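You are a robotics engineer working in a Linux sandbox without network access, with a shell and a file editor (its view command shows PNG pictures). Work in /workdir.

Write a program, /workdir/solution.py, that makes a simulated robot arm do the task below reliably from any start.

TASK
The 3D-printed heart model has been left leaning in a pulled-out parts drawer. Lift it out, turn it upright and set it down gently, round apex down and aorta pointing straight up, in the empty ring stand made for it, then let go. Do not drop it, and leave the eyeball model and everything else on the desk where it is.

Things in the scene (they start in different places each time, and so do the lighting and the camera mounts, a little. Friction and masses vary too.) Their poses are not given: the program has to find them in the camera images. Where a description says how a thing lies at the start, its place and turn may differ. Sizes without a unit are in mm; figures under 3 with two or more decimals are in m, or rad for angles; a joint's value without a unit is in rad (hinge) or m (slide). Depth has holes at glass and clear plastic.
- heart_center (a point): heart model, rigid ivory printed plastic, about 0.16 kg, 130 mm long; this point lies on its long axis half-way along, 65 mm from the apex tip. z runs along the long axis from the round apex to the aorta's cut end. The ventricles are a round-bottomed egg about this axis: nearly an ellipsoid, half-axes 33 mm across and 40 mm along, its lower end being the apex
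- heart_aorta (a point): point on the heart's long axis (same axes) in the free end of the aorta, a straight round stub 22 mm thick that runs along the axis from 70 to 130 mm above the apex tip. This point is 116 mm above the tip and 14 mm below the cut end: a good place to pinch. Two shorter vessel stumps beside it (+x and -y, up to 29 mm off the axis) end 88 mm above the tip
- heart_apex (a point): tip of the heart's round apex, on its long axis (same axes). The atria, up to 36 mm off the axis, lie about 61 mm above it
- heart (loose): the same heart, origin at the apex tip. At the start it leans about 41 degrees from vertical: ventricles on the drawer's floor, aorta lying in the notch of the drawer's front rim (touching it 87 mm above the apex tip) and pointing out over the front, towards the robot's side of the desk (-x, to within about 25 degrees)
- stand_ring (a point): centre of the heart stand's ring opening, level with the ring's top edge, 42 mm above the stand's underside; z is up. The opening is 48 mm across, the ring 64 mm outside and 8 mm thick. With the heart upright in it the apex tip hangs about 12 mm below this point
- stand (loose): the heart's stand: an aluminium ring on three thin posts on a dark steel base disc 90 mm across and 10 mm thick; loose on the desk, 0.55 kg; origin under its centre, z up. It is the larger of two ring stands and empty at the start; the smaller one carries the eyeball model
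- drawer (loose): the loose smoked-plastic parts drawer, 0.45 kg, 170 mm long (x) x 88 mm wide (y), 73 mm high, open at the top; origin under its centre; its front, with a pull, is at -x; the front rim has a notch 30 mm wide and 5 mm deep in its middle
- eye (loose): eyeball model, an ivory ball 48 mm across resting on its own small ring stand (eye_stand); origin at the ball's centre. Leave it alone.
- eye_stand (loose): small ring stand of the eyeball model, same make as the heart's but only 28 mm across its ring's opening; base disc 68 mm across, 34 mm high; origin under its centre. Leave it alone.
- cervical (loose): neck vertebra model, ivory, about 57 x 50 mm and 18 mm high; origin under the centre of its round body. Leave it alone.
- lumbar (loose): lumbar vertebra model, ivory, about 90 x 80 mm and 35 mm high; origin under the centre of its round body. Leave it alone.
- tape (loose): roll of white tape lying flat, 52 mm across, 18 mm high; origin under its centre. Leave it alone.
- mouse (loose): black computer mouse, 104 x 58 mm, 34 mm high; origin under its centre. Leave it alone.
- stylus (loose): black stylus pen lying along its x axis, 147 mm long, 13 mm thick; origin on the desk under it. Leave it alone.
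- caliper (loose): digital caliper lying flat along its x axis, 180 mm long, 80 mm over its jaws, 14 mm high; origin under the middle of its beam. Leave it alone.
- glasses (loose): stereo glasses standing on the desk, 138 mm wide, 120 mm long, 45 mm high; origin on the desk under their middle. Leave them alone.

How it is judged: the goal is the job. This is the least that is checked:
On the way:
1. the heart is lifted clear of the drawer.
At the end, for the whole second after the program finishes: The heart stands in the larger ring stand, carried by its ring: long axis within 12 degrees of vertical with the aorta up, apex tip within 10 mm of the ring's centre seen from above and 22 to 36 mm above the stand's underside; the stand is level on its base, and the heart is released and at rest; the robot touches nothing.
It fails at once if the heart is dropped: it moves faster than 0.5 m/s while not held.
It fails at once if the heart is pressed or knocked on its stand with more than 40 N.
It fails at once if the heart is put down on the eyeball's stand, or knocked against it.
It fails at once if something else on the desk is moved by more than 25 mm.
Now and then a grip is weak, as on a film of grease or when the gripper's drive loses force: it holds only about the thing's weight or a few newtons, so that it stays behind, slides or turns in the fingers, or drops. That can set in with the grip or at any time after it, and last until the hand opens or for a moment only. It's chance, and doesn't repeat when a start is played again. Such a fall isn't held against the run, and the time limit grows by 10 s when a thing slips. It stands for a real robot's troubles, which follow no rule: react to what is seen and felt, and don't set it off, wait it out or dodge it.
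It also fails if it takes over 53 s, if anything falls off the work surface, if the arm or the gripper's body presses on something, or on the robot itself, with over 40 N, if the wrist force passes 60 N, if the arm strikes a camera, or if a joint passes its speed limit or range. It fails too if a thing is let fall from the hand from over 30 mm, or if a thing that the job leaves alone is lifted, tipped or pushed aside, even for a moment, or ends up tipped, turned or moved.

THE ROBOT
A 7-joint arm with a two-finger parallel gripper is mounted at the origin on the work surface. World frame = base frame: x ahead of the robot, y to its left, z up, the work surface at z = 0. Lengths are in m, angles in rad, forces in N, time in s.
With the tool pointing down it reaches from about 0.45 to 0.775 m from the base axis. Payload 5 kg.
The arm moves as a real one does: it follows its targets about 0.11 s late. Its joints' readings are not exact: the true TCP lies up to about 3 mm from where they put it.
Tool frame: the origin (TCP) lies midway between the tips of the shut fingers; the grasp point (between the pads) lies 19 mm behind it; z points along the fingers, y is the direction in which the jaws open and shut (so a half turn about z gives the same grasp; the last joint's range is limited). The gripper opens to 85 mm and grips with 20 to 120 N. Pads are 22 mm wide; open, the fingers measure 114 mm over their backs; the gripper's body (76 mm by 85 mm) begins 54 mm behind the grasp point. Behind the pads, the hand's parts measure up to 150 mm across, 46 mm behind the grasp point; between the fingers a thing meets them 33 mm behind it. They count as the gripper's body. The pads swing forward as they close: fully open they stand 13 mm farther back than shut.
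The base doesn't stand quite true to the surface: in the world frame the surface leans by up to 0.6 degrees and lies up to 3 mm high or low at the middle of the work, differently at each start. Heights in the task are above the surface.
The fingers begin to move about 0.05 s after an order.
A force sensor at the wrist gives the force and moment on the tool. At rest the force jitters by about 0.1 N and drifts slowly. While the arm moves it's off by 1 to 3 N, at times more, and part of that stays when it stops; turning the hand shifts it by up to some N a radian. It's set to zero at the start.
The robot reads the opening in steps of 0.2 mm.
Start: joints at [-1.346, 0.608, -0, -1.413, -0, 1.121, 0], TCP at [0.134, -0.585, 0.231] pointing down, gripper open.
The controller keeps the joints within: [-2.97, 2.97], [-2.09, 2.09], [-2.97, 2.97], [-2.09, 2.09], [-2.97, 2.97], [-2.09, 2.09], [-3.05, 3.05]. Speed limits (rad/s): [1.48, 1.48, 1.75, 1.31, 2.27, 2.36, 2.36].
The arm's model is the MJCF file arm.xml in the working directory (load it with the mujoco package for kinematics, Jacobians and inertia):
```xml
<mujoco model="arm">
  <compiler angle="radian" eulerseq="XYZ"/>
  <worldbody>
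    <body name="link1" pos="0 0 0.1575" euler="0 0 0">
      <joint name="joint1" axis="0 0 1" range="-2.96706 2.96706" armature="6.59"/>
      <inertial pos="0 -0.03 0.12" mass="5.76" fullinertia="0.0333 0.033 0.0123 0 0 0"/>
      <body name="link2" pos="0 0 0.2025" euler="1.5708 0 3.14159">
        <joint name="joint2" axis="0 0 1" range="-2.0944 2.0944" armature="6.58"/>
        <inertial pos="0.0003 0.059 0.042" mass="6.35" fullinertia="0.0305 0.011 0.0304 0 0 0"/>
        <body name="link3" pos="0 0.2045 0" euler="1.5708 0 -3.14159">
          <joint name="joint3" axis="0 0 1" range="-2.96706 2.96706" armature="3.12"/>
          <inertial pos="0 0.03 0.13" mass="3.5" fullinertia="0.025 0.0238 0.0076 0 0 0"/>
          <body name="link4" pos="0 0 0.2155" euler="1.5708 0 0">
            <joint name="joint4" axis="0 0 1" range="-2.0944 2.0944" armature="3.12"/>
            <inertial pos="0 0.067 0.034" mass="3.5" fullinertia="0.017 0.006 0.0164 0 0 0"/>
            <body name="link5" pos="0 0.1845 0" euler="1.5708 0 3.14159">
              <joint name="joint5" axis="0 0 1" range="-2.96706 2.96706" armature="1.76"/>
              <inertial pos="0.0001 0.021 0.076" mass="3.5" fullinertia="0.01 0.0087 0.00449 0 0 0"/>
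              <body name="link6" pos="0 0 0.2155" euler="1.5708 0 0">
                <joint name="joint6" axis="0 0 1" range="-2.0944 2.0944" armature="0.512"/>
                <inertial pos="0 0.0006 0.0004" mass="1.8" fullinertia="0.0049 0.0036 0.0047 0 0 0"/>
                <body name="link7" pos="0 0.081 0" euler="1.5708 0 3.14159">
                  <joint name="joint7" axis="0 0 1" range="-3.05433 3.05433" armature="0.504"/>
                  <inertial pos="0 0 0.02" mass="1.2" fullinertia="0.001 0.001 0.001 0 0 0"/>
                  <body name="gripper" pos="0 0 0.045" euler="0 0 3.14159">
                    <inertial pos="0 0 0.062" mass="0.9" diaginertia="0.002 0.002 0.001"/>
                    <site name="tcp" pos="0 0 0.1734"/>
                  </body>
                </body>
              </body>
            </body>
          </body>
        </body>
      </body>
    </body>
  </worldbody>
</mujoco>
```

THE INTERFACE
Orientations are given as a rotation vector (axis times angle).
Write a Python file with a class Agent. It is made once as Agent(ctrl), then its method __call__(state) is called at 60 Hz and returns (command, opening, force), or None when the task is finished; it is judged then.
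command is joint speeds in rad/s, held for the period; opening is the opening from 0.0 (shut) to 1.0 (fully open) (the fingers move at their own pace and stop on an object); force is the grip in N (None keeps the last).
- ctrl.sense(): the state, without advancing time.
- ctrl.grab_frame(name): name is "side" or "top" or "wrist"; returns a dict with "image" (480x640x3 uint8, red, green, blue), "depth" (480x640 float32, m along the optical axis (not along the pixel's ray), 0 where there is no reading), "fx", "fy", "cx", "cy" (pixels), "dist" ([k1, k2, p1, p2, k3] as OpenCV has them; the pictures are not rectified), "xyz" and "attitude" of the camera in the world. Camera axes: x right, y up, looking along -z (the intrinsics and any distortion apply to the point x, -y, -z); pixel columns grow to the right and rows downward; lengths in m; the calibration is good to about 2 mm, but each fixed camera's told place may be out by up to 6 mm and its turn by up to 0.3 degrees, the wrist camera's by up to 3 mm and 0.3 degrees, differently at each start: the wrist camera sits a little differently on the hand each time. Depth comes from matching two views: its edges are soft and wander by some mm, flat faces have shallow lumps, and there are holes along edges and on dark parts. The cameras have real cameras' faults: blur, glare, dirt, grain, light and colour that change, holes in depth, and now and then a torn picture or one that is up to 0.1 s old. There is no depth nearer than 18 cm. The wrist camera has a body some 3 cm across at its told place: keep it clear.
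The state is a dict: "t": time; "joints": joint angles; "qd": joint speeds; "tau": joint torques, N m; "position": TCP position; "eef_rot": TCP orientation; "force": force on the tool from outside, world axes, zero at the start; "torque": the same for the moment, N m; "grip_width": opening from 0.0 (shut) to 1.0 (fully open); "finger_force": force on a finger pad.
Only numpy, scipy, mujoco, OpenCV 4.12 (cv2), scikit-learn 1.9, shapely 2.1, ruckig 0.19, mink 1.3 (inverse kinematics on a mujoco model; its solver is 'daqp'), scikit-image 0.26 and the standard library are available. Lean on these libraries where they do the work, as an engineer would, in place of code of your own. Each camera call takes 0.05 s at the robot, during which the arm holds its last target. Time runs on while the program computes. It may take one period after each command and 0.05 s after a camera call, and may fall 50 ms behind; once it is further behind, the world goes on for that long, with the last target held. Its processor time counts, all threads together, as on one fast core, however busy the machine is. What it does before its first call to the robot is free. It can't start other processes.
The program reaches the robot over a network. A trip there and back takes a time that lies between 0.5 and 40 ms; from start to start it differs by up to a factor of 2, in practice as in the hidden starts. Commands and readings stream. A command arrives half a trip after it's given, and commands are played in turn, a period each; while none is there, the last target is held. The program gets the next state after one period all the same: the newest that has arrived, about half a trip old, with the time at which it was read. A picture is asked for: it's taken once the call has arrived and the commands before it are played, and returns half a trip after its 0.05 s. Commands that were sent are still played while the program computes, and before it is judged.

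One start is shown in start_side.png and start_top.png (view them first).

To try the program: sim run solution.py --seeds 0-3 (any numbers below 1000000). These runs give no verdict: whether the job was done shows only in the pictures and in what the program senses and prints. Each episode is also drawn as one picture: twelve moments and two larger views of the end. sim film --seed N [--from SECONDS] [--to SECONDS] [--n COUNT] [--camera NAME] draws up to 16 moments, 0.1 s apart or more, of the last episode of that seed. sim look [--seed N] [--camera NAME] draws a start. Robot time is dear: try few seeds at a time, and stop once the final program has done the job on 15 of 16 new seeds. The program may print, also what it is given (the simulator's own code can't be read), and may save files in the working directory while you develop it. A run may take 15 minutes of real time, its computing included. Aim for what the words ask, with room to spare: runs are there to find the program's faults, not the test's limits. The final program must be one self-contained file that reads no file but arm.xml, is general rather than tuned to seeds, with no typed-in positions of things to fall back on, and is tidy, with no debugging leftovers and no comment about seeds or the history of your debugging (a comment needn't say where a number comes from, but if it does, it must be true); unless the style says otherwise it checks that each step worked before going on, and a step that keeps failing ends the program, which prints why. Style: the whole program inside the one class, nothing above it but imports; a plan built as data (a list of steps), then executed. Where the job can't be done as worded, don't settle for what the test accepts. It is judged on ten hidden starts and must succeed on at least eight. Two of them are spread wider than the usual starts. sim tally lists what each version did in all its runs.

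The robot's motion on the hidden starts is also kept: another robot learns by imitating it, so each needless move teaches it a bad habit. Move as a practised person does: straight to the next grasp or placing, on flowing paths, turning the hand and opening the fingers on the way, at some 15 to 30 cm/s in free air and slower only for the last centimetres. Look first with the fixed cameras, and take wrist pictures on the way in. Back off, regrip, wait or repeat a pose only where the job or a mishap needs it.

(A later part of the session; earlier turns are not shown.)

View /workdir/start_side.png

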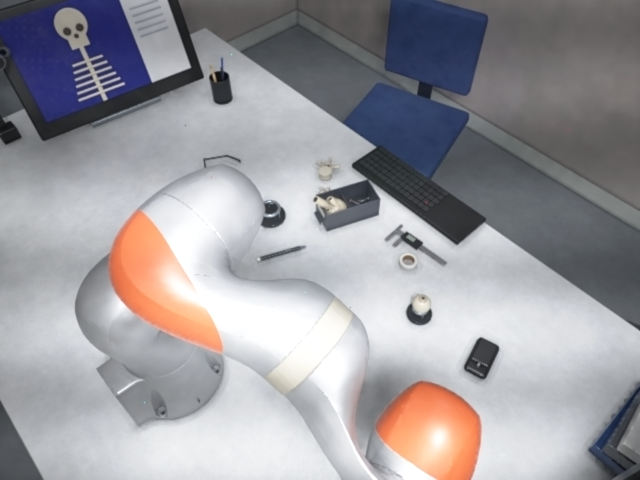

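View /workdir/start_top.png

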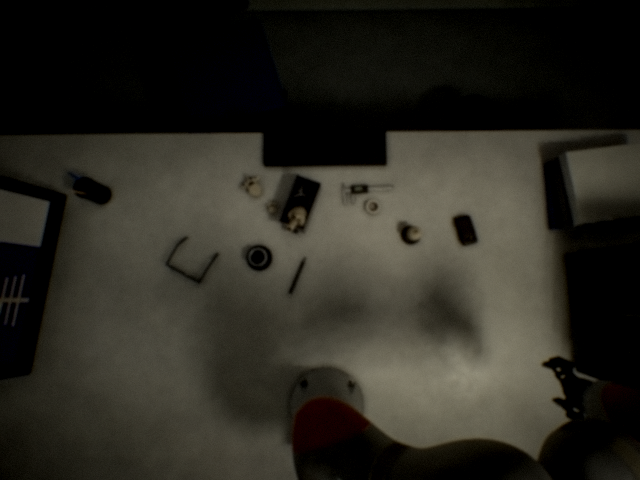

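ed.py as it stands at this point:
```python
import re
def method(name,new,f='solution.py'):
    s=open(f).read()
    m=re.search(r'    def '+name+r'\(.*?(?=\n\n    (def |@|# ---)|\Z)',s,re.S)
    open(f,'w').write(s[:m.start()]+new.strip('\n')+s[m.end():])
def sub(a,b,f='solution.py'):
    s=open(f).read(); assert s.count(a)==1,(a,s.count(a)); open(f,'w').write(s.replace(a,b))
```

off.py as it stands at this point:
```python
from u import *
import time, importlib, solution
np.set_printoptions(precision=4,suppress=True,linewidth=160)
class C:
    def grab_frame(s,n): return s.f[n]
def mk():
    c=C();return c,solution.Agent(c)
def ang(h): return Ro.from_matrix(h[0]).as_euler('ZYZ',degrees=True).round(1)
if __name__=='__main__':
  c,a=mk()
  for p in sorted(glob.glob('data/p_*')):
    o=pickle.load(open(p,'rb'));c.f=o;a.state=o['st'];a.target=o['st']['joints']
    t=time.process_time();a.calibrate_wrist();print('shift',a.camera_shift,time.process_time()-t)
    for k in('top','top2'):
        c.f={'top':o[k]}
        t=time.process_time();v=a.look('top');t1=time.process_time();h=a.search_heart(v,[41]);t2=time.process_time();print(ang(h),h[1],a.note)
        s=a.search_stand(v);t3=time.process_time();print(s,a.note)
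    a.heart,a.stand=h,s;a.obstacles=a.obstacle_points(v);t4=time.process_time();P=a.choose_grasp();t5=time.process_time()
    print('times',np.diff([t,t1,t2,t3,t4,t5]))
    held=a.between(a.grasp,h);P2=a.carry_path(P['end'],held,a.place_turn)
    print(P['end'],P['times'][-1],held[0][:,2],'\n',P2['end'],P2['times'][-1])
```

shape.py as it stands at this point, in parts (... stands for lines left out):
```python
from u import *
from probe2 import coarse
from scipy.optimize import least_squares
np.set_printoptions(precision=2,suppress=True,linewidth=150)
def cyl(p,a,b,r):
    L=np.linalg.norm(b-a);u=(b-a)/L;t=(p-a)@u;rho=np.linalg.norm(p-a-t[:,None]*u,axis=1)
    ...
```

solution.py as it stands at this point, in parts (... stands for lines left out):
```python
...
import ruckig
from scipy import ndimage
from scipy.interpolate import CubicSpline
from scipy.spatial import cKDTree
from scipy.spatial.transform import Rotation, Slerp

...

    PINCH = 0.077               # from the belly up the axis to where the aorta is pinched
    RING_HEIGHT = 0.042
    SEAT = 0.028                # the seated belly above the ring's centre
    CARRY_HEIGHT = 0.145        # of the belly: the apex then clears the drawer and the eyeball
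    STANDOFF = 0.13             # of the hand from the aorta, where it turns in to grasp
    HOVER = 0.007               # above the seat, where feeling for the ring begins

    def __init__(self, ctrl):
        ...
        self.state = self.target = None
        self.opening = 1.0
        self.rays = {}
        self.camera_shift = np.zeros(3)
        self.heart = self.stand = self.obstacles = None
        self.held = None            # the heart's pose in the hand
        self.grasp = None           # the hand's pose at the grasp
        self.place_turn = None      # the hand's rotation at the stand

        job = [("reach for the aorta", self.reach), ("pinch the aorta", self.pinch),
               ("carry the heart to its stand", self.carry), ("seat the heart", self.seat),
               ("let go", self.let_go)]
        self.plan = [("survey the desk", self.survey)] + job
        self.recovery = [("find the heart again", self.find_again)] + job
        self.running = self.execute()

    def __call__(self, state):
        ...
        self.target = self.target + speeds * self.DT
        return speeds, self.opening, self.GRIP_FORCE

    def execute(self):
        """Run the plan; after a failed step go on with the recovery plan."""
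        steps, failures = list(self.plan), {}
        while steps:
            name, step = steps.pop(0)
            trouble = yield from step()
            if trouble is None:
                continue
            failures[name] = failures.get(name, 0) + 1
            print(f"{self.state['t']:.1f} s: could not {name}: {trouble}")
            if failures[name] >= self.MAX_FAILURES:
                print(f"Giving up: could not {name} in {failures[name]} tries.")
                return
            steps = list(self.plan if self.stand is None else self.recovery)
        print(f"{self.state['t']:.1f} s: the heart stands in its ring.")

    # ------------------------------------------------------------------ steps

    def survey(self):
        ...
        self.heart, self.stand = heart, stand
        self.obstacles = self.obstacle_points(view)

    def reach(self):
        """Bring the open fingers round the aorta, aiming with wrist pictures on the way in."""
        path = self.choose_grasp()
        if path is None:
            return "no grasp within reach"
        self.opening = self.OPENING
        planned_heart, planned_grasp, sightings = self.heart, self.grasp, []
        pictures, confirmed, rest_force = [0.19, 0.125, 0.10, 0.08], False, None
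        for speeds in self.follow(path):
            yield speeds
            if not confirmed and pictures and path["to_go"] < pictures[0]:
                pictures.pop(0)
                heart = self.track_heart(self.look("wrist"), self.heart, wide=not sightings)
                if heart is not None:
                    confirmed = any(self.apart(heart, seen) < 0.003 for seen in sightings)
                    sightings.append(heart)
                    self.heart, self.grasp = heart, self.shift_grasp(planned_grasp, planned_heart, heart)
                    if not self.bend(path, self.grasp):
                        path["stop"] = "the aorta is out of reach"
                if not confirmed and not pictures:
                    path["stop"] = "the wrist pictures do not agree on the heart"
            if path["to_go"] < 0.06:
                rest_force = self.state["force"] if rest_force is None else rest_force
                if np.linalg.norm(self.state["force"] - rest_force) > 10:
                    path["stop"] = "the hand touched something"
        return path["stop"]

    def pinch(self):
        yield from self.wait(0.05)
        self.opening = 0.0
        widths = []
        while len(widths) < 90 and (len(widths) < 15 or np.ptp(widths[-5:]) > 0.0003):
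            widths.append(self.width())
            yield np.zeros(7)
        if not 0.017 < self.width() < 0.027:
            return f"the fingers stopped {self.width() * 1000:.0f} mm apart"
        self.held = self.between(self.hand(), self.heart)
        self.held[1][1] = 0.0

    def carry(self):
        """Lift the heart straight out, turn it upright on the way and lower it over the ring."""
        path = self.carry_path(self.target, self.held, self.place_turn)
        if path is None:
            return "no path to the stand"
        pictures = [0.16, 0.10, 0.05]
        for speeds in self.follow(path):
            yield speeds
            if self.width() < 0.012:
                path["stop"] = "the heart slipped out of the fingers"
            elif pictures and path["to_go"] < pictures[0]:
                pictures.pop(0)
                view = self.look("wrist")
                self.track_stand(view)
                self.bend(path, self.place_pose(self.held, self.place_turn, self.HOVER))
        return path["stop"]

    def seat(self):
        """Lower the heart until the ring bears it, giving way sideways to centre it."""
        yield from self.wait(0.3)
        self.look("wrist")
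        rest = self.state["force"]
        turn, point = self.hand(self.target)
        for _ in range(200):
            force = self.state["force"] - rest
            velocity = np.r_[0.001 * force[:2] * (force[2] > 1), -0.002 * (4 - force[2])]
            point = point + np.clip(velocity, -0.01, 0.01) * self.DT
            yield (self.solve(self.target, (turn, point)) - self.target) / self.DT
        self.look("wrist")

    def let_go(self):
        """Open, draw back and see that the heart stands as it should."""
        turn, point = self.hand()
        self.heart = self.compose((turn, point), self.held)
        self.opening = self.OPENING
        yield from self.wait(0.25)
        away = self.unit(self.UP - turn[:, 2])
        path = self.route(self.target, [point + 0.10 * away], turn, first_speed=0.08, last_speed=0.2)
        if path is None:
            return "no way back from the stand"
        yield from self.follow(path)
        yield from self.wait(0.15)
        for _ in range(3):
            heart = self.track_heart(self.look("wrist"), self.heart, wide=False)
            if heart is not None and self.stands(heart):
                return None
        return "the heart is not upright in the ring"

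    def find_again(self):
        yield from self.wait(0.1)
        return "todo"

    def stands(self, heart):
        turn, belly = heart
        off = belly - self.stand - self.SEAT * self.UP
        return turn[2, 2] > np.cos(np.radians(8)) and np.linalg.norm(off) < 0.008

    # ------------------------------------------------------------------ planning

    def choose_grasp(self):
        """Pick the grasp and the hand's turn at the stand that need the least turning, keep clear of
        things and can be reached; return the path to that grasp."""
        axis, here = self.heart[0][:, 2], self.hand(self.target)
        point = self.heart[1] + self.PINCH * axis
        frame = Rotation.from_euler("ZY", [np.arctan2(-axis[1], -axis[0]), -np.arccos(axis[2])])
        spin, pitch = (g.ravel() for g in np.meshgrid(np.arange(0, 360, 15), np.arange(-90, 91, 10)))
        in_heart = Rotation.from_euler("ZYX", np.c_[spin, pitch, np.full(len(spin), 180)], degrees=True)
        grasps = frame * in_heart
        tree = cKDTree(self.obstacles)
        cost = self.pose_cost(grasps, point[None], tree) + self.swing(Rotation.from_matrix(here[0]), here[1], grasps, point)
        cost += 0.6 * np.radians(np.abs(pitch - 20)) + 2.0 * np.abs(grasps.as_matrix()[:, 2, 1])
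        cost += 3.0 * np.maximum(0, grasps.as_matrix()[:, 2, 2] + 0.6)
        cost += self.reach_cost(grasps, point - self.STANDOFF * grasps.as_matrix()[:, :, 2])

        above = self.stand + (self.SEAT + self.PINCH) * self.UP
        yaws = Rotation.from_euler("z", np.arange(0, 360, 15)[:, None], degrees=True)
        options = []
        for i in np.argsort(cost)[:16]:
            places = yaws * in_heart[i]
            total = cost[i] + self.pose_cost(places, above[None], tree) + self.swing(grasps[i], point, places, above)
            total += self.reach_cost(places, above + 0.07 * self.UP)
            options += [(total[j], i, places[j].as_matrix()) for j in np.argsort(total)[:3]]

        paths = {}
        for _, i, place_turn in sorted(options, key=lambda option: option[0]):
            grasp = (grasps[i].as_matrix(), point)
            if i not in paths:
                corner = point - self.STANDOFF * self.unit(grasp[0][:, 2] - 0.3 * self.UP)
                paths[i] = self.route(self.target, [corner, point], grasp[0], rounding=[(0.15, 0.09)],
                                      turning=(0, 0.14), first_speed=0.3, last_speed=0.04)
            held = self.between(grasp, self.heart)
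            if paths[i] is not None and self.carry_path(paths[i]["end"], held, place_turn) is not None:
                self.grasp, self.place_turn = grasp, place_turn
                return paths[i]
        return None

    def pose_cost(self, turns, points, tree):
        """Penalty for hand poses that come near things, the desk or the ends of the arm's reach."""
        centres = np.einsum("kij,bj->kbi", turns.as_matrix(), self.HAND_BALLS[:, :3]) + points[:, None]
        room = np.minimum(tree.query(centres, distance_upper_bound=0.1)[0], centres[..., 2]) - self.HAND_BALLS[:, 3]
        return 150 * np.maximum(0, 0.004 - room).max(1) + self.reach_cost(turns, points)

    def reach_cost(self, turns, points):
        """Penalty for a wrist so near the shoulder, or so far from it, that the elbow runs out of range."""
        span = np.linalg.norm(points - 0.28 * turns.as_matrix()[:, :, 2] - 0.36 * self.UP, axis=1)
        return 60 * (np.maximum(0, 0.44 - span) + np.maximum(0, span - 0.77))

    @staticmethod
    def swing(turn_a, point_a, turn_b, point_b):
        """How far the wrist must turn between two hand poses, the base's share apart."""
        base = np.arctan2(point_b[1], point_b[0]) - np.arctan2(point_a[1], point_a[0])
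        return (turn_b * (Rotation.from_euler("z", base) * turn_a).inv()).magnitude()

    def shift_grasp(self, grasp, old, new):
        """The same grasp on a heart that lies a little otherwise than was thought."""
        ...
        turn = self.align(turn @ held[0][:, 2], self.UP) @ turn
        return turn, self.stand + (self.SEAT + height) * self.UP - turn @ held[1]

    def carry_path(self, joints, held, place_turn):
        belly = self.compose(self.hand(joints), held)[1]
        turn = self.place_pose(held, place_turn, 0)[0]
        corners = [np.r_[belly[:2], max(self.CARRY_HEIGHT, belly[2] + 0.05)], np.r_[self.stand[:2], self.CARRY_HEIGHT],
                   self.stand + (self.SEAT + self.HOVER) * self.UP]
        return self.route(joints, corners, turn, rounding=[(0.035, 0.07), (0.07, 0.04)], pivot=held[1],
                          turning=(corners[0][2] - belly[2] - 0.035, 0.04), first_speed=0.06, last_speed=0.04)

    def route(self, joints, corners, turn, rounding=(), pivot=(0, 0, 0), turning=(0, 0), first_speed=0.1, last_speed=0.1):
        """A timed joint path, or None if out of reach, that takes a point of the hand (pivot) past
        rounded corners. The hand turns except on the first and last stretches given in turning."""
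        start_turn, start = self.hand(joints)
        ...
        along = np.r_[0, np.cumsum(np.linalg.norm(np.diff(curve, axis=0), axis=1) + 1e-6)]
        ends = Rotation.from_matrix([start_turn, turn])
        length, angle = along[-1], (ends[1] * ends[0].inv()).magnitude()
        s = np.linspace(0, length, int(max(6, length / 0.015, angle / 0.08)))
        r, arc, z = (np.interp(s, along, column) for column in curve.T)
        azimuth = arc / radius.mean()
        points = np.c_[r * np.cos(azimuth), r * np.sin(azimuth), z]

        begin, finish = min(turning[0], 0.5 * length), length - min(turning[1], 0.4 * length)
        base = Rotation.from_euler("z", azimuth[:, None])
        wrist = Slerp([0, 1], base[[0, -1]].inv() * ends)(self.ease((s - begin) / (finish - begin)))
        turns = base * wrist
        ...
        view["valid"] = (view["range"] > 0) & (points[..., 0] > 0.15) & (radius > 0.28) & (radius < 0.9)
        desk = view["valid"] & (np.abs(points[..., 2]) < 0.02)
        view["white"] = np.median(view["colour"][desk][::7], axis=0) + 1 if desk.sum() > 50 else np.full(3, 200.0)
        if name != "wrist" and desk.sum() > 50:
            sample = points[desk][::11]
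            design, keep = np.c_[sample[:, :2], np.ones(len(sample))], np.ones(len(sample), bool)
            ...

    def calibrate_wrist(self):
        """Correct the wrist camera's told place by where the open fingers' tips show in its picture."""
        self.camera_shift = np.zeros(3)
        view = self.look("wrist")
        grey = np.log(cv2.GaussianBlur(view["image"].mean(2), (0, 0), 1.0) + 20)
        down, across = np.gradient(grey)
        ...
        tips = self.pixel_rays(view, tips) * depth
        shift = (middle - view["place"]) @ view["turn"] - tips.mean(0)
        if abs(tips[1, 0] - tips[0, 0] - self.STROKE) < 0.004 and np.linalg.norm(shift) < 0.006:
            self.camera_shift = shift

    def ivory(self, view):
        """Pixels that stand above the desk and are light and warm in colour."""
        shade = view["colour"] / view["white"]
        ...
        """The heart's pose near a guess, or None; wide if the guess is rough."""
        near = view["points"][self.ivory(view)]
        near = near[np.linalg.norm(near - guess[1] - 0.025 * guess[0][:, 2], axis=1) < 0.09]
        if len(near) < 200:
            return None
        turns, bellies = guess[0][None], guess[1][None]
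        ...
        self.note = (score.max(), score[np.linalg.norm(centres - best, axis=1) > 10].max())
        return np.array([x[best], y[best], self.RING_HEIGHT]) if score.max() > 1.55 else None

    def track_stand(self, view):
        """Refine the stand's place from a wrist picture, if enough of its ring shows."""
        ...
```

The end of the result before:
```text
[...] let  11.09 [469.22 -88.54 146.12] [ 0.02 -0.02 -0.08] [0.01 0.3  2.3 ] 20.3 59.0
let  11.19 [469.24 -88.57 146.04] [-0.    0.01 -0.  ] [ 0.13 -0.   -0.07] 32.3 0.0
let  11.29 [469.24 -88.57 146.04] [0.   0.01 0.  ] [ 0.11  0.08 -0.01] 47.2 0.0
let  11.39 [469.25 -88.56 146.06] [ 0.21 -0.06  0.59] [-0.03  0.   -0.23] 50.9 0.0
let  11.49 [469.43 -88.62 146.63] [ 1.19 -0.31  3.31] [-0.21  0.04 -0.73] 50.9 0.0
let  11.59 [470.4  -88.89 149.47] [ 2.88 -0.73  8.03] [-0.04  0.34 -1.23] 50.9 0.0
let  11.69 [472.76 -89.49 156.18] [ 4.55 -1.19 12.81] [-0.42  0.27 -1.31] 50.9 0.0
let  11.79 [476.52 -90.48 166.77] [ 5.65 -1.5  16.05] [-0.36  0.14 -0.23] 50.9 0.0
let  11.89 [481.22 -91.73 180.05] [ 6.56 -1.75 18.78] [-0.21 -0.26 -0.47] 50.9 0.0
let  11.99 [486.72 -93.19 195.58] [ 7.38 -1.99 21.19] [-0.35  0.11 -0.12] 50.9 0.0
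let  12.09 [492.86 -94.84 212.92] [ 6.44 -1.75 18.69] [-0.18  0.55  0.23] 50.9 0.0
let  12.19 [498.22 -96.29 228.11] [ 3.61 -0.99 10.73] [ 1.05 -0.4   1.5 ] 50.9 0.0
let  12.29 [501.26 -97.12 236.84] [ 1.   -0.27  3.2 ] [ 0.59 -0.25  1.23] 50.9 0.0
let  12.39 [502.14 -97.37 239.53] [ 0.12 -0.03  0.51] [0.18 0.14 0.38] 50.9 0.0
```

```bash
cd /workdir; cat > e2.py <<'E'
from ed import *
sub('''    SEAT = 0.028 ''','''    SEAT = 0.0275''')
sub("HOVER = 0.007 ","HOVER = 0.004 ")
sub('''        self.heart = self.stand = self.obstacles = None
''','''        self.heart = self.stand = self.obstacles = None
        self.desk = 0.0             # the desk's height beside the heart
        self.finished = False
''')
sub('''        job = [("reach for the aorta", self.reach), ("pinch the aorta", self.pinch),
               ("carry the heart to its stand", self.carry), ("seat the heart", self.seat),
               ("let go", self.let_go)]
        self.plan = [("survey the desk", self.survey)] + job
        self.recovery = [("find the heart again", self.find_again)] + job
''','''        pick = [("reach for the aorta", self.reach), ("pinch the aorta", self.pinch)]
        place = [("carry the heart to its stand", self.carry), ("seat the heart", self.seat), ("let go", self.let_go)]
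        self.plan = [("survey the desk", self.survey)] + pick + place
        self.plan_if_loose = [("find the heart again", self.find_again)] + pick + place
        self.plan_if_held = [("aim at the stand again", self.aim_again)] + place
''')
method('execute','''
    def execute(self):
        """Run the plan; after a failed step go on with the plan that fits how things now stand."""
        steps, failures = list(self.plan), {}
        while not self.finished:
            name, step = steps.pop(0)
            trouble = yield from step()
            if trouble is None:
                continue
            failures[name] = failures.get(name, 0) + 1
            print(f"{self.state['t']:.1f} s: could not {name}: {trouble}")
            if failures[name] >= self.MAX_FAILURES:
                print(f"Giving up: could not {name} in {failures[name]} tries.")
                return
            steps = list(self.plan if self.stand is None else self.plan_if_held if self.holding() else self.plan_if_loose)
        print(f"{self.state['t']:.1f} s: the heart stands in its ring.")
''')
method('reach','''
    def reach(self):
        """Bring the open fingers round the aorta, aiming with wrist pictures on the way in."""
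        path = self.choose_grasp()
        if path is None:
            return "no grasp within reach"
        self.opening = self.OPENING
        planned_heart, planned_turn, sightings = self.heart, self.grasp_turn, []
        pictures, confirmed = [0.19, 0.125, 0.10, 0.08, 0.07], False
        for speeds in self.follow(path, wary_from=0.06):
            yield speeds
            if confirmed or path["stop"] or path["to_go"] > pictures[0]:
                continue
            pictures.pop(0)
            heart = self.track_heart(self.look("wrist"), self.heart, wide=not sightings)
            if heart is not None:
                confirmed = any(self.apart(heart, seen) < 0.003 for seen in sightings)
                sightings.append(heart)
                self.heart, self.grasp_turn = heart, self.follow_axis(planned_heart, heart) @ planned_turn
                if not self.bend(path, (self.grasp_turn, self.pinch_point())):
                    path["stop"] = "the aorta is out of reach"
            if not confirmed and not pictures:
                path["stop"] = "the wrist pictures do not agree on the heart"
        return path["stop"]
''')
method('pinch','''
    def pinch(self):
        """Close on the aorta; if the fingers do not press as ordered, ease them and close again."""
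        yield from self.wait(0.05)
        for _ in range(3):
            self.opening, widths = 0.0, []
            while len(widths) < 90 and (len(widths) < 15 or np.ptp(widths[-5:]) > 0.0003):
                widths.append(self.width())
                yield np.zeros(7)
            if not 0.016 < self.width() < 0.027:
                return f"the fingers stopped {self.width() * 1000:.0f} mm apart"
            if self.state["finger_force"] > 0.5 * self.GRIP_FORCE:
                turn, belly = self.between(self.hand(), self.heart)
                turn = self.align(turn[:, 2], turn[:, 2] * [1, 0, 1]) @ turn
                self.held = turn, belly * [1, 0, 1]
                return None
            print(f"{self.state['t']:.1f} s: the grip is weak ({self.state['finger_force']:.0f} N)")
            self.opening = 0.4
            yield from self.wait(0.25)
        return "the grip stays weak"
''')
method('carry','''
    def carry(self):
        """Lift the heart straight out, turn it upright on the way and lower it over the ring,
        watching both the ring and how the heart sits in the fingers."""
        path = self.carry_path(self.target, self.held, self.place_turn)
        if path is None:
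            return "no path to the stand"
        pictures = [to_go for to_go in (0.17, 0.11) if to_go < path["to_go"] - 0.05] + [0.04]
        planned_axis, sightings = self.held[0][:, 2], []
        for speeds in self.follow(path, wary_from=0.05):
            yield speeds
            if not self.holding():
                path["stop"] = "the heart slipped out of the fingers"
            if path["stop"] or not pictures or path["to_go"] > pictures[0]:
                continue
            pictures.pop(0)
            view = self.look("wrist")
            self.track_stand(view, sightings)
            self.held = self.track_held(view)
            if self.held[0][:, 2] @ planned_axis < np.cos(np.radians(10)):
                path["stop"] = "the heart turned in the fingers"
            elif not self.bend(path, self.place_pose(self.held, self.place_turn, self.HOVER)):
                path["stop"] = "the stand is out of reach"
        return path["stop"]
''')
method('seat','''
    def seat(self):
        """Lower the heart until the ring bears it, giving way sideways so that the ring centres it."""
        turn, point = self.hand(self.target)
        lowest, free, touched, borne = point[2] - self.HOVER - 0.008, [], False, 0
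        for _ in range(240):
            if not self.holding():
                return "the heart slipped out of the fingers"
            force = self.state["force"] - (np.median(free[-20:], axis=0) if free else self.state["force"])
            touched = force[2] > (0.6 if touched else 1.5)
            if not touched:
                free.append(self.state["force"])
            borne = borne + 1 if force[2] > 1.8 and np.linalg.norm(force[:2]) < max(0.9, 0.25 * force[2]) else 0
            if borne >= 4 or point[2] < lowest:
                break
            velocity = np.r_[0.0025 * force[:2], 0.0008 * (force[2] - 3.5)] if touched else -0.009 * self.UP
            point = point + np.clip(velocity, -0.01, 0.01) * self.DT
            joints = self.solve(self.target, (turn, point))
            if joints is None:
                return "the seat is out of reach"
            yield (joints - self.target) / self.DT
        self.held = self.track_held(self.look("wrist"))
        turn, belly = self.compose(self.hand(), self.held)
        if turn[2, 2] < np.cos(np.radians(7)):
            return "the heart leans"
        if belly[2] - self.stand[2] - self.SEAT > 0.007:
            return "the heart is not down in the ring"
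        if not borne and np.linalg.norm(belly - self.stand - self.SEAT * self.UP) > 0.006:
            return "the ring does not bear the heart"
        self.heart = turn, belly
''')
method('let_go','''
    def let_go(self):
        """Open, draw back and see that the heart stands as it should."""
        self.opening, self.held = self.OPENING, None
        yield from self.wait(0.2)
        turn, point = self.hand(self.target)
        paths = (self.route(self.target, [point + 0.09 * away], turn, first_speed=0.08, last_speed=0.2)
                 for away in (self.unit(0.2 * self.UP - turn[:, 2]), self.UP))
        path = next((path for path in paths if path is not None), None)
        if path is None:
            return "no way back from the stand"
        yield from self.follow(path)
        for _ in range(3):
            yield from self.wait(0.1)
            heart = self.track_heart(self.look("wrist"), self.heart, wide=False)
            self.finished = heart is not None and self.stands(heart)
            if self.finished:
                return None
        return "the heart is not seen upright in the ring"
''')
method('find_again','''
    def find_again(self):
        """After a mishap, rise to look down on where the heart last was and find it at rest.
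        If it is not there, swing the arm out of the fixed cameras' way."""
        turn, point = self.hand(self.target)
        last = self.heart[1] if self.held is None else self.compose((turn, point), self.held)[1]
        self.opening, self.held = self.OPENING, None
        yield from self.wait(0.15)
        level = self.align(turn[:, 2], -self.UP) @ turn
        over = np.r_[last[:2] - 0.03 * level[:2, 0], self.LOOK_HEIGHT]
        over[:2] *= np.clip(np.linalg.norm(over[:2]), 0.45, 0.70) / np.linalg.norm(over[:2])
        swing = Rotation.from_euler("z", -0.8 if last[1] < 0.1 else -0.8 - np.arctan2(last[1], last[0]) / 2).as_matrix()
        for place, facing, cameras in ((over, level, ("wrist", "top", "side")), (swing @ over, swing @ level, ("top", "side", "wrist"))):
            point = self.hand(self.target)[1]
            corner = np.r_[point[:2], max(point[2], self.LOOK_HEIGHT - 0.02)]
            path = self.route(self.target, [corner, place], facing, rounding=[(0.06, 0.06)], turning=(0.03, 0), last_speed=0.2)
            if path is not None:
                yield from self.follow(path)
            yield from self.wait(0.15)
            for camera in cameras:
                view = self.look(camera)
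                heart = self.search_heart(view, leans=[5, 41, 70, 98])
                if heart is not None:
                    return (yield from self.watch_settle(camera, heart))
        return "no camera shows the heart"

    def watch_settle(self, camera, heart):
        """Follow the heart until it lies still, then take note of it and of what is round it."""
        for _ in range(12):
            yield from self.wait(0.15)
            view, before = self.look(camera), heart
            heart = self.track_heart(view, before, wide=False) or self.search_heart(view, leans=[5, 41, 70, 98])
            if heart is None:
                return "the heart has rolled out of sight"
            self.heart = heart
            if self.apart(heart, before) < (0.002 if camera == "wrist" else 0.01):
                break
        if camera == "wrist":
            self.track_stand(view, [])
            self.desk = view["desk"]
            self.finished = self.stands(heart)
            far = np.linalg.norm(self.obstacles - heart[1], axis=1) > 0.13
            self.obstacles = np.vstack([self.obstacles[far], self.obstacle_points(view)])

    def aim_again(self):
        """With the heart still in the fingers, see how it sits and choose anew how to hold it over the stand."""
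        yield from self.wait(0.15)
        if not self.holding():
            return "the heart slipped out of the fingers"
        self.held = self.track_held(self.look("wrist"))
        turn, point = self.hand(self.target)
        for _, place_turn in self.place_options(turn, point, self.held, cKDTree(self.obstacles))[:12]:
            if self.carry_path(self.target, self.held, place_turn) is not None:
                self.place_turn = place_turn
                return None
        return "the stand is out of reach with this grip"

    def holding(self):
        return self.held is not None and self.width() > 0.012
''')
sub('''        self.grasp = None           # the hand's pose at the grasp
''','''        self.grasp_turn = None      # the hand's rotation at the grasp
''')
sub('''    HOVER =''','''    LOOK_HEIGHT = 0.24          # of the hand, when it looks for a heart it has lost
    HOVER =''')
method('choose_grasp','''
    def choose_grasp(self):
        """Pick the grasp and the hand's turn at the stand that need the least turning, keep clear of
        things and can be reached; return the path to that grasp."""
        axis, point, (turn, here) = self.heart[0][:, 2], self.pinch_point(), self.hand(self.target)
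        frame = Rotation.from_euler("ZY", [np.arctan2(-axis[1], -axis[0]), -np.arccos(axis[2])])
        spin, pitch = (grid.ravel() for grid in np.meshgrid(np.arange(0, 360, 15), np.arange(-90, 91, 10)))
        grasps = frame * Rotation.from_euler("ZYX", np.c_[spin, pitch, np.full(len(spin), 180)], degrees=True)
        turns, tree = grasps.as_matrix(), cKDTree(self.obstacles)
        corners = point - self.STANDOFF * (turns[:, :, 2] - 0.3 * self.UP) / 1.3
        cost = self.swing(Rotation.from_matrix(turn), here, grasps, point) + self.reach_cost(turns, corners)
        cost += self.pose_cost(turns, point, tree) + self.pose_cost(turns, point - 0.025 * turns[:, :, 2], tree)
        # Best: the heart in the wrist camera's view, the jaws level and the hand coming from above.
        cost += 0.6 * np.radians(np.abs(pitch - 20)) + 2.0 * np.abs(turns[:, 2, 1]) + 3.0 * np.maximum(0, turns[:, 2, 2] + 0.6)

        options, paths = [], {}
        for i in np.argsort(cost)[:16]:
            held = self.between((turns[i], point), self.heart)
            options += [(cost[i] + extra, i, held, place_turn)
                        for extra, place_turn in self.place_options(turns[i], point, held, tree)[:3]]
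        for _, i, held, place_turn in sorted(options, key=lambda option: option[0]):
            if i not in paths:
                paths[i] = self.route(self.target, [corners[i], point], turns[i], rounding=[(0.15, 0.09)],
                                      turning=(0, 0.14), first_speed=0.3, last_speed=0.04)
            if paths[i] is not None and self.carry_path(paths[i]["end"], held, place_turn) is not None:
                self.grasp_turn, self.place_turn = turns[i], place_turn
                return paths[i]
        return None

    def pinch_point(self):
        """Where to put the grasp point: in the aorta, but high enough for the finger tips to clear the desk."""
        point = self.heart[1] + self.PINCH * self.heart[0][:, 2]
        return np.r_[point[:2], max(point[2], self.desk + 0.025)]

    def place_options(self, turn, point, held, tree):
        """(cost, rotation) for each way the hand could hold the heart upright in the stand, best first."""
        upright = Rotation.from_matrix(self.place_pose(held, turn, 0)[0])
        places = Rotation.from_euler("z", np.arange(0, 360, 15)[:, None], degrees=True) * upright
        turns = places.as_matrix()
        points = self.stand + self.SEAT * self.UP - turns @ held[1]
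        cost = self.swing(Rotation.from_matrix(turn), point, places, self.stand)
        cost += self.pose_cost(turns, points, tree) + self.reach_cost(turns, points + 0.07 * self.UP)
        return [(cost[i], turns[i]) for i in np.argsort(cost)]
''')
sub('''turns.as_matrix(), self.HAND_BALLS[:, :3]) + points[:, None]''','''turns, self.HAND_BALLS[:, :3]) + points[..., None, :]''')
sub('''centres[..., 2]) - self.HAND''','''centres[..., 2] - self.desk) - self.HAND''')
sub('''0.28 * turns.as_matrix()[:, :, 2]''','''0.28 * turns[:, :, 2]''')
method('shift_grasp','''
    def follow_axis(self, old, new):
        """The rotation from one pose of the heart's axis to another that keeps level jaws level."""
        a, b = old[0][:, 2], new[0][:, 2]
        yaw = np.arctan2(np.cross(a, b)[2], a[:2] @ b[:2]) if max(a[2], b[2]) < 0.93 else 0.0
        about_z = Rotation.from_euler("z", yaw).as_matrix()
        return self.align(about_z @ a, b) @ about_z
''')
method('carry_path','''
    def carry_path(self, joints, held, place_turn):
        """Straight up, across and straight down; only a little way up if the heart is over the ring already."""
        belly = self.compose(self.hand(joints), held)[1]
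        hover = self.stand + (self.SEAT + self.HOVER) * self.UP
        height = self.CARRY_HEIGHT if np.linalg.norm(belly[:2] - hover[:2]) > 0.025 else hover[2] + 0.02
        corners = [np.r_[belly[:2], max(height, belly[2])], np.r_[hover[:2], height], hover]
        return self.route(joints, corners, self.place_pose(held, place_turn, 0)[0], rounding=[(0.035, 0.07), (0.07, 0.04)],
                          pivot=held[1], turning=(max(0, height - belly[2] - 0.035), 0.04), first_speed=0.07, last_speed=0.03)
''')
sub('''        s = np.linspace(0, length, int(max(6, length / 0.015, angle / 0.08)))
''','''        begin, finish = min(turning[0], 0.4 * length), length - min(turning[1], 0.4 * length)
        s = np.linspace(0, length, int(max(6, length / 0.015, angle / 0.08 * length / (finish - begin))))
''')
sub('''        begin, finish = min(turning[0], 0.5 * length), length - min(turning[1], 0.4 * length)
''','')
method('follow','''
    def follow(self, path, wary_from=-1.0):
        """Yield the joint speeds along a path, starting and stopping smoothly. Brake if the path is
        told to stop; recoil from a touch when less than wary_from is left to go."""
        clock, wanted, next_tick = ruckig.Ruckig(1, self.DT), ruckig.InputParameter(1), ruckig.OutputParameter(1)
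        wanted.max_velocity, wanted.max_acceleration, wanted.max_jerk = [1.0], [4.0], [30.0]
        result, forces = ruckig.Result.Working, []
        while result == ruckig.Result.Working:
            forces.append(self.state["force"])
            if path["to_go"] < wary_from and np.linalg.norm(forces[-1] - np.median(forces[-30:], axis=0)) > 7:
                path["stop"] = "touched something on the way"
                yield from self.recoil()
                return
            if path["stop"]:
                wanted.control_interface = ruckig.ControlInterface.Velocity
                wanted.max_acceleration, wanted.max_jerk = [6.0], [80.0]
            wanted.target_position = [max([path["times"][-1]] + [at + span for at, span, _ in path["bends"]])]
            result = clock.update(wanted, next_tick)
            next_tick.pass_to_input(wanted)
            now = path["now"] = next_tick.new_position[0]
            path["to_go"] = np.interp(now, path["times"], path["left"])
            joints = path["curve"](min(now, path["times"][-1]))
            joints = joints + sum(change * self.ease((now - at) / span) for at, span, change in path["bends"])
            yield (joints - self.target) / self.DT

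    def recoil(self):
        """Take the target, which runs ahead of the arm, back to just before where the arm was."""
        joints = self.state["joints"] - 0.05 * self.state["qd"]
        for _ in range(6):
            yield 0.6 * (joints - self.target) / self.DT
''')
sub('''        if name != "wrist" and desk.sum() > 50:''','''        view["desk"] = np.median(points[desk][::7, 2]) if desk.sum() > 50 else self.desk
        if name != "wrist" and desk.sum() > 50:''')
sub('''        if len(near) < 200:''','''        if len(near) < 100:''')
method('track_stand','''
    def track_stand(self, view, sightings):
        """Add a sighting of the ring, if enough of it shows, and take the mean of those that agree best."""
        points = view["points"][view["valid"]]
        near = np.linalg.norm(points[:, :2] - self.stand[:2], axis=1) < 0.06
        points = points[near & (points[:, 2] > self.stand[2] - 0.036) & (points[:, 2] < self.stand[2] + 0.012)]
        ring = points[points[:, 2] > self.stand[2] - 0.014]
        if len(ring) < 100:
            return
        points = np.vstack([self.thin(ring, 600), self.thin(points, 300)])
        centre = self.fit(self.stand_shape, points, np.eye(3)[None], self.stand[None],
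                          [0.015, 0.01, 0.006, 0.004, 0.003, 0.002, 0.002, 0.002], stiffness=[1e-3] * 3 + [1e6] * 3)[1][0]
        on_ring = ring[self.lookup(self.stand_shape, ring - centre)[0] < 0.002] - centre
        sectors = np.sum(np.histogram(np.arctan2(on_ring[:, 1], on_ring[:, 0]), 12, (-np.pi, np.pi))[0] > 15)
        self.note = (centre, sectors, len(on_ring) / len(ring), view["desk"])
        if sectors < 4 or len(on_ring) < 0.6 * len(ring):
            return
        sightings.append(np.r_[centre, sectors])
        centres, weights = np.array(sightings)[:, :3], np.array(sightings)[:, 3]
        agree = np.linalg.norm(centres[:, None] - centres, axis=2) < 0.004
        group = agree[np.argmax(agree.sum(1) + 0.01 * np.arange(len(centres)))]
        self.stand = np.average(centres[group], axis=0, weights=weights[group] ** 2)

    def track_held(self, view):
        """The heart's pose in the hand. It is too near for depth, so its shape is fitted to the outline
        it leaves in the depth picture; the last pose is kept unless the outline clearly tells otherwise."""
        near = (view["range"] == 0) | ((view["range"] < 0.215) & (view["points"][..., 2] > self.stand[2] + 0.008))
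        near = cv2.medianBlur(np.uint8(near), 5)
        outlines = cv2.findContours(near, cv2.RETR_LIST, cv2.CHAIN_APPROX_NONE)[0]
        outlines = [outline[:, 0] for outline in outlines if len(outline) > 100]
        if not outlines:
            return self.held
        column, row = np.vstack(outlines).T
        eye_turn, eye = self.mount[0], self.mount[1]
        rays = view["rays"][row, column] @ eye_turn.T
        # Seen in the plane of the finger tips, the heart shows beyond them and the aorta's end between them.
        x, y, _ = (eye + rays * ((self.PAD_DEPTH - eye[2]) / rays[:, 2])[:, None]).T
        inside = (row > 1) & (row < near.shape[0] - 2) & (np.abs(y) < 0.045)
        rays = np.vstack([self.thin(rays[inside & (x > 0.016)], 70),
                          self.thin(rays[inside & (x <= 0.016) & (x > -0.04) & (np.abs(y) < 0.008)], 14)])
        if len(rays) < 40:
            return self.held
        points = eye + rays[:, None] * np.linspace(0.11, 0.25, 48)[:, None]

        def moved(slip):
            """The pose after a turn about the jaws' axis, a roll, and slides along and across the aorta."""
            turn = Rotation.from_euler("y", slip[0]).as_matrix()
            axis = turn @ self.held[0][:, 2]
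            return turn @ self.held[0] @ Rotation.from_euler("z", slip[1]).as_matrix(), \\
                turn @ self.held[1] + slip[2] * axis + slip[3] * np.cross([0, 1, 0], axis)

        def misses(slip):
            turn, belly = moved(slip)
            return np.r_[self.lookup(self.heart_shape, (points - belly) @ turn)[0].min(1) / 0.0015, slip / spread]

        def cost(slip):
            return np.mean(np.log1p(misses(slip) ** 2))

        spread = np.array([0.5, 0.1, 0.015, 0.003])
        still = cost(np.zeros(4))
        self.note = (still, misses(np.zeros(4))[:-4].mean() * 1.5)
        if still < 0.55:
            return self.held
        starts = [np.array([turn, 0, slide, 0]) for turn in np.arange(-0.9, 0.91, 0.12) for slide in (-0.016, -0.008, 0, 0.008)]
        fits = [least_squares(misses, start, loss="cauchy", x_scale=spread, max_nfev=10).x for start in sorted(starts, key=cost)[:2]]
        slip = min(fits, key=cost)
        self.note += (cost(slip), slip)
        return moved(slip) if cost(slip) < min(0.9, 0.7 * still) else self.held
''')
sub('''from scipy.spatial import''','''from scipy.optimize import least_squares
from scipy.spatial import''')
sub('''            self.camera_shift = shift
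''','''            self.camera_shift = shift
        self.mount = self.between((turn, point), (view["turn"], view["place"] + view["turn"] @ self.camera_shift))
''')
sub('''        self.camera_shift = np.zeros(3)
        self.heart =''','''        self.camera_shift = np.zeros(3)
        self.mount = None           # the wrist camera's pose in the hand
        self.heart =''')
sub("s.recovery=[wrap(*x) for x in s.recovery]","s.plan_if_loose=[wrap(*x) for x in s.plan_if_loose]; s.plan_if_held=[wrap(*x) for x in s.plan_if_held]",'dbg.txt')
E
python e2.py; cat > t2.py <<'E'
from off import *
import sys
c,a=mk()
def pit(h): return np.degrees(np.arctan2(-h[0][0,2],-h[0][2,2])).round(1)
rng=np.random.default_rng(0)
for p in sorted(glob.glob(sys.argv[1])):
    fr,log=pickle.load(open(p,'rb'));c.f={'wrist':fr[0]};a.state=fr[0]['st'];a.calibrate_wrist();print(p)
    for f in fr:
        if f['step'][:4] not in('carr','seat'):continue
        c.f={'wrist':f};a.stand=f['stand'];a.held=f['held'];v=a.look('wrist');t=time.process_time();h=a.track_held(v);print(f['step'][:4],pit(h),np.round(a.note[:2],2),a.note[2:],round(time.process_time()-t,3))
        if len(sys.argv)>2:
          for dp,ds in((5,0),(-5,0),(0,.004),(20,.008),(-35,-.005),(8,-.01),(-8,.01)):
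            R=Ro.from_euler('y',dp,degrees=True).as_matrix();h0=f['held'];a.held=(R@h0[0],R@(h0[1]+ds*h0[0][:,2]));t=time.process_time();h=a.track_held(v)
            print('     ',dp,ds,'err',(pit(h)-pit(h0)).round(1),((h[1]-h0[1])*1000).round(1),np.round(a.note[:3],2),round(time.process_time()-t,3))
E
OMP_NUM_THREADS=1 python t2.py 'data/r_a*' 1
```

```text
data/r_a_1799213592460.pkl
carr 20.0 [0.43 0.6 ] () 0.003
      5 0 err -0.9 [ 1.5  0.  -1.3] [ 0.97 -1.32  0.24] 0.069
      -5 0 err 0.3 [ 1.5  0.  -1. ] [1.64 3.01 0.25] 0.072
      0 0.004 err 0.3 [ 1.5  0.  -1. ] [1.01 0.37 0.25] 0.075
      20 0.008 err 0.3 [ 1.5  0.  -1. ] [ 2.57 -6.45  0.25] 0.069
      -35 -0.005 err 0.3 [ 1.4  0.  -1. ] [ 4.64 24.23  0.26] 0.068
      8 -0.01 err 0.3 [ 1.5  0.  -1. ] [ 2.65 -0.82  0.25] 0.074
      -8 0.01 err -0.9 [ 1.5  0.  -1.4] [2.92 4.33 0.24] 0.074
carr 20.0 [0.4  0.67] () 0.002
      5 0 err 0.6 [ 1.7  0.  -1.2] [ 0.89 -1.27  0.17] 0.071
      -5 0 err 0.6 [ 1.7  0.  -1.2] [1.67 3.08 0.17] 0.07
      0 0.004 err 0.6 [ 1.7  0.  -1.2] [1.02 0.44 0.17] 0.071
      20 0.008 err 0.6 [ 1.7  0.  -1.3] [ 2.53 -6.41  0.17] 0.068
      -35 -0.005 err 0.6 [ 1.7  0.  -1.2] [ 4.63 24.21  0.18] 0.066
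      8 -0.01 err 0.7 [ 1.7  0.  -1.2] [ 2.67 -0.66  0.17] 0.066
      -8 0.01 err 0.6 [ 1.7  0.  -1.3] [2.94 4.37 0.17] 0.068
carr 20.0 [0.38 0.67] () 0.002
      5 0 err -0.4 [ 1.6  0.  -1.6] [ 0.88 -1.25  0.19] 0.068
      -5 0 err 0.7 [ 1.6  0.  -1.5] [1.64 3.08 0.2 ] 0.073
      0 0.004 err 0.7 [ 1.6  0.  -1.5] [0.98 0.44 0.2 ] 0.075
      20 0.008 err 0.7 [ 1.6  0.  -1.5] [ 2.53 -6.4   0.2 ] 0.07
      -35 -0.005 err 0.7 [ 1.6  0.  -1.4] [ 4.67 24.28  0.21] 0.071
      8 -0.01 err 0.7 [ 1.6  0.  -1.3] [ 2.67 -0.64  0.2 ] 0.071
      -8 0.01 err -0.4 [ 1.6  0.  -1.6] [2.92 4.4  0.2 ] 0.065
seat 20.0 [0.31 0.36] () 0.002
      5 0 err 0.2 [ 1.3  0.  -0.8] [ 0.96 -1.52  0.14] 0.068
      -5 0 err 0.2 [ 1.3  0.  -0.8] [1.59 2.75 0.14] 0.068
      0 0.004 err 0.2 [ 1.3  0.  -0.8] [0.93 0.13 0.14] 0.07
      20 0.008 err 0.3 [ 1.3  0.  -0.8] [ 2.59 -6.62  0.15] 0.071
      -35 -0.005 err 0.2 [ 1.3  0.  -0.7] [ 4.59 23.89  0.15] 0.063
      8 -0.01 err 0.2 [ 1.3  0.  -0.7] [ 2.7  -0.88  0.15] 0.071
      -8 0.01 err -1.1 [ 1.3  0.  -1.2] [2.89 4.04 0.14] 0.069
seat 20.0 [0.33 0.42] () 0.002
      5 0 err 0.4 [ 1.3  0.  -0.6] [ 0.95 -1.48  0.17] 0.074
      -5 0 err 0.2 [ 1.3  0.  -0.8] [1.63 2.82 0.17] 0.069
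      0 0.004 err 0.2 [ 1.3  0.  -0.8] [0.95 0.2  0.17] 0.07
      20 0.008 err 0.3 [ 1.3  0.  -0.8] [ 2.57 -6.57  0.17] 0.069
      -35 -0.005 err 0.3 [ 1.3  0.  -0.8] [ 4.64 23.96  0.18] 0.063
      8 -0.01 err 0.3 [ 1.2  0.  -0.5] [ 2.67 -0.89  0.17] 0.073
      -8 0.01 err -0.9 [ 1.3  0.  -1.1] [2.92 4.11 0.16] 0.069
data/r_a_1799213592481.pkl
carr 40.0 [0.2  0.26] () 0.003
      5 0 err -0.6 [ 1. -0. -1.] [ 0.7  -1.14  0.12] 0.077
      -5 0 err -0.4 [ 1.  -0.  -0.9] [1.2  1.77 0.12] 0.078
      0 0.004 err -0.4 [ 1.  -0.  -0.9] [ 1.04 -0.22  0.12] 0.076
      20 0.008 err -0.4 [ 1.  -0.  -0.9] [ 2.38 -5.76  0.13] 0.07
      -35 -0.005 err -0.5 [ 0.9 -0.  -0.8] [ 4.15 15.96  0.13] 0.073
      8 -0.01 err -0.6 [ 1. -0. -1.] [2.61 0.11 0.13] 0.073
      -8 0.01 err -0.5 [ 1. -0. -1.] [2.95 1.82 0.13] 0.073
carr 40.0 [0.2  0.22] () 0.002
      5 0 err 0.5 [ 0.9  0.  -0.5] [ 0.68 -1.1   0.13] 0.066
      -5 0 err -0.7 [ 1.  -0.  -0.8] [1.23 1.68 0.11] 0.071
      0 0.004 err 0.7 [ 0.9  0.  -0.1] [ 1.05 -0.28  0.13] 0.071
      20 0.008 err 0.2 [ 0.9 -0.  -0.8] [ 2.35 -5.68  0.13] 0.072
      -35 -0.005 err 0.7 [ 0.9  0.  -0.1] [ 4.12 15.37  0.14] 0.069
      8 -0.01 err -0.7 [ 1.  -0.  -0.8] [2.57 0.18 0.12] 0.073
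      -8 0.01 err -1.0 [ 0.9 -0.  -0.9] [2.99 1.58 0.12] 0.068
carr 40.0 [0.22 0.29] () 0.002
      5 0 err -0.5 [ 1.  -0.  -1.1] [ 0.67 -1.06  0.14] 0.074
      -5 0 err -0.5 [ 1.  -0.  -1.1] [1.21 1.73 0.14] 0.073
      0 0.004 err -0.5 [ 1.  -0.  -1.2] [ 1.04 -0.23  0.14] 0.079
      20 0.008 err -0.5 [ 1.  -0.  -1.2] [ 2.33 -5.66  0.15] 0.074
      -35 -0.005 err -0.5 [ 1.  -0.  -1.2] [ 4.16 15.46  0.15] 0.075
      8 -0.01 err -0.5 [ 1.  -0.  -1.1] [2.57 0.24 0.14] 0.071
      -8 0.01 err -0.6 [ 1.  -0.  -1.2] [2.99 1.63 0.14] 0.074
seat 40.0 [0.45 0.77] () 0.002
      5 0 err -0.7 [ 0.9 -0.  -0.8] [ 0.67 -0.95  0.4 ] 0.072
      -5 0 err -0.8 [ 0.9 -0.  -0.8] [1.44 2.63 0.4 ] 0.072
      0 0.004 err -0.8 [ 0.9 -0.  -0.8] [1.25 0.48 0.4 ] 0.072
      20 0.008 err -0.8 [ 0.9 -0.  -0.8] [ 2.44 -5.96  0.4 ] 0.07
      -35 -0.005 err -2.1 [ 0.9 -0.  -1.4] [ 4.32 18.66  0.41] 0.065
      8 -0.01 err -0.5 [ 0.9 -0.  -0.7] [ 2.69 -0.52  0.4 ] 0.071
      -8 0.01 err -2.0 [ 0.9 -0.  -1.5] [3.18 3.23 0.4 ] 0.079
seat 40.0 [0.45 0.68] () 0.002
      5 0 err 0.2 [ 1.5  0.  -1. ] [ 0.56 -0.51  0.38] 0.07
      -5 0 err 1.2 [ 1.5  0.  -0.9] [1.27 1.97 0.38] 0.064
      0 0.004 err 1.4 [ 1.6  0.  -0.8] [1.19 0.06 0.38] 0.071
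      20 0.008 err 0.2 [ 1.5  0.  -1.1] [ 2.2  -4.94  0.38] 0.071
      -35 -0.005 err 0.1 [ 1.5  0.  -1.1] [ 4.1  15.07  0.39] 0.065
      8 -0.01 err 1.5 [ 1.6  0.  -0.8] [2.37 1.24 0.38] 0.068
      -8 0.01 err 0.8 [ 1.4  0.  -1.1] [2.97 1.64 0.38] 0.069
```

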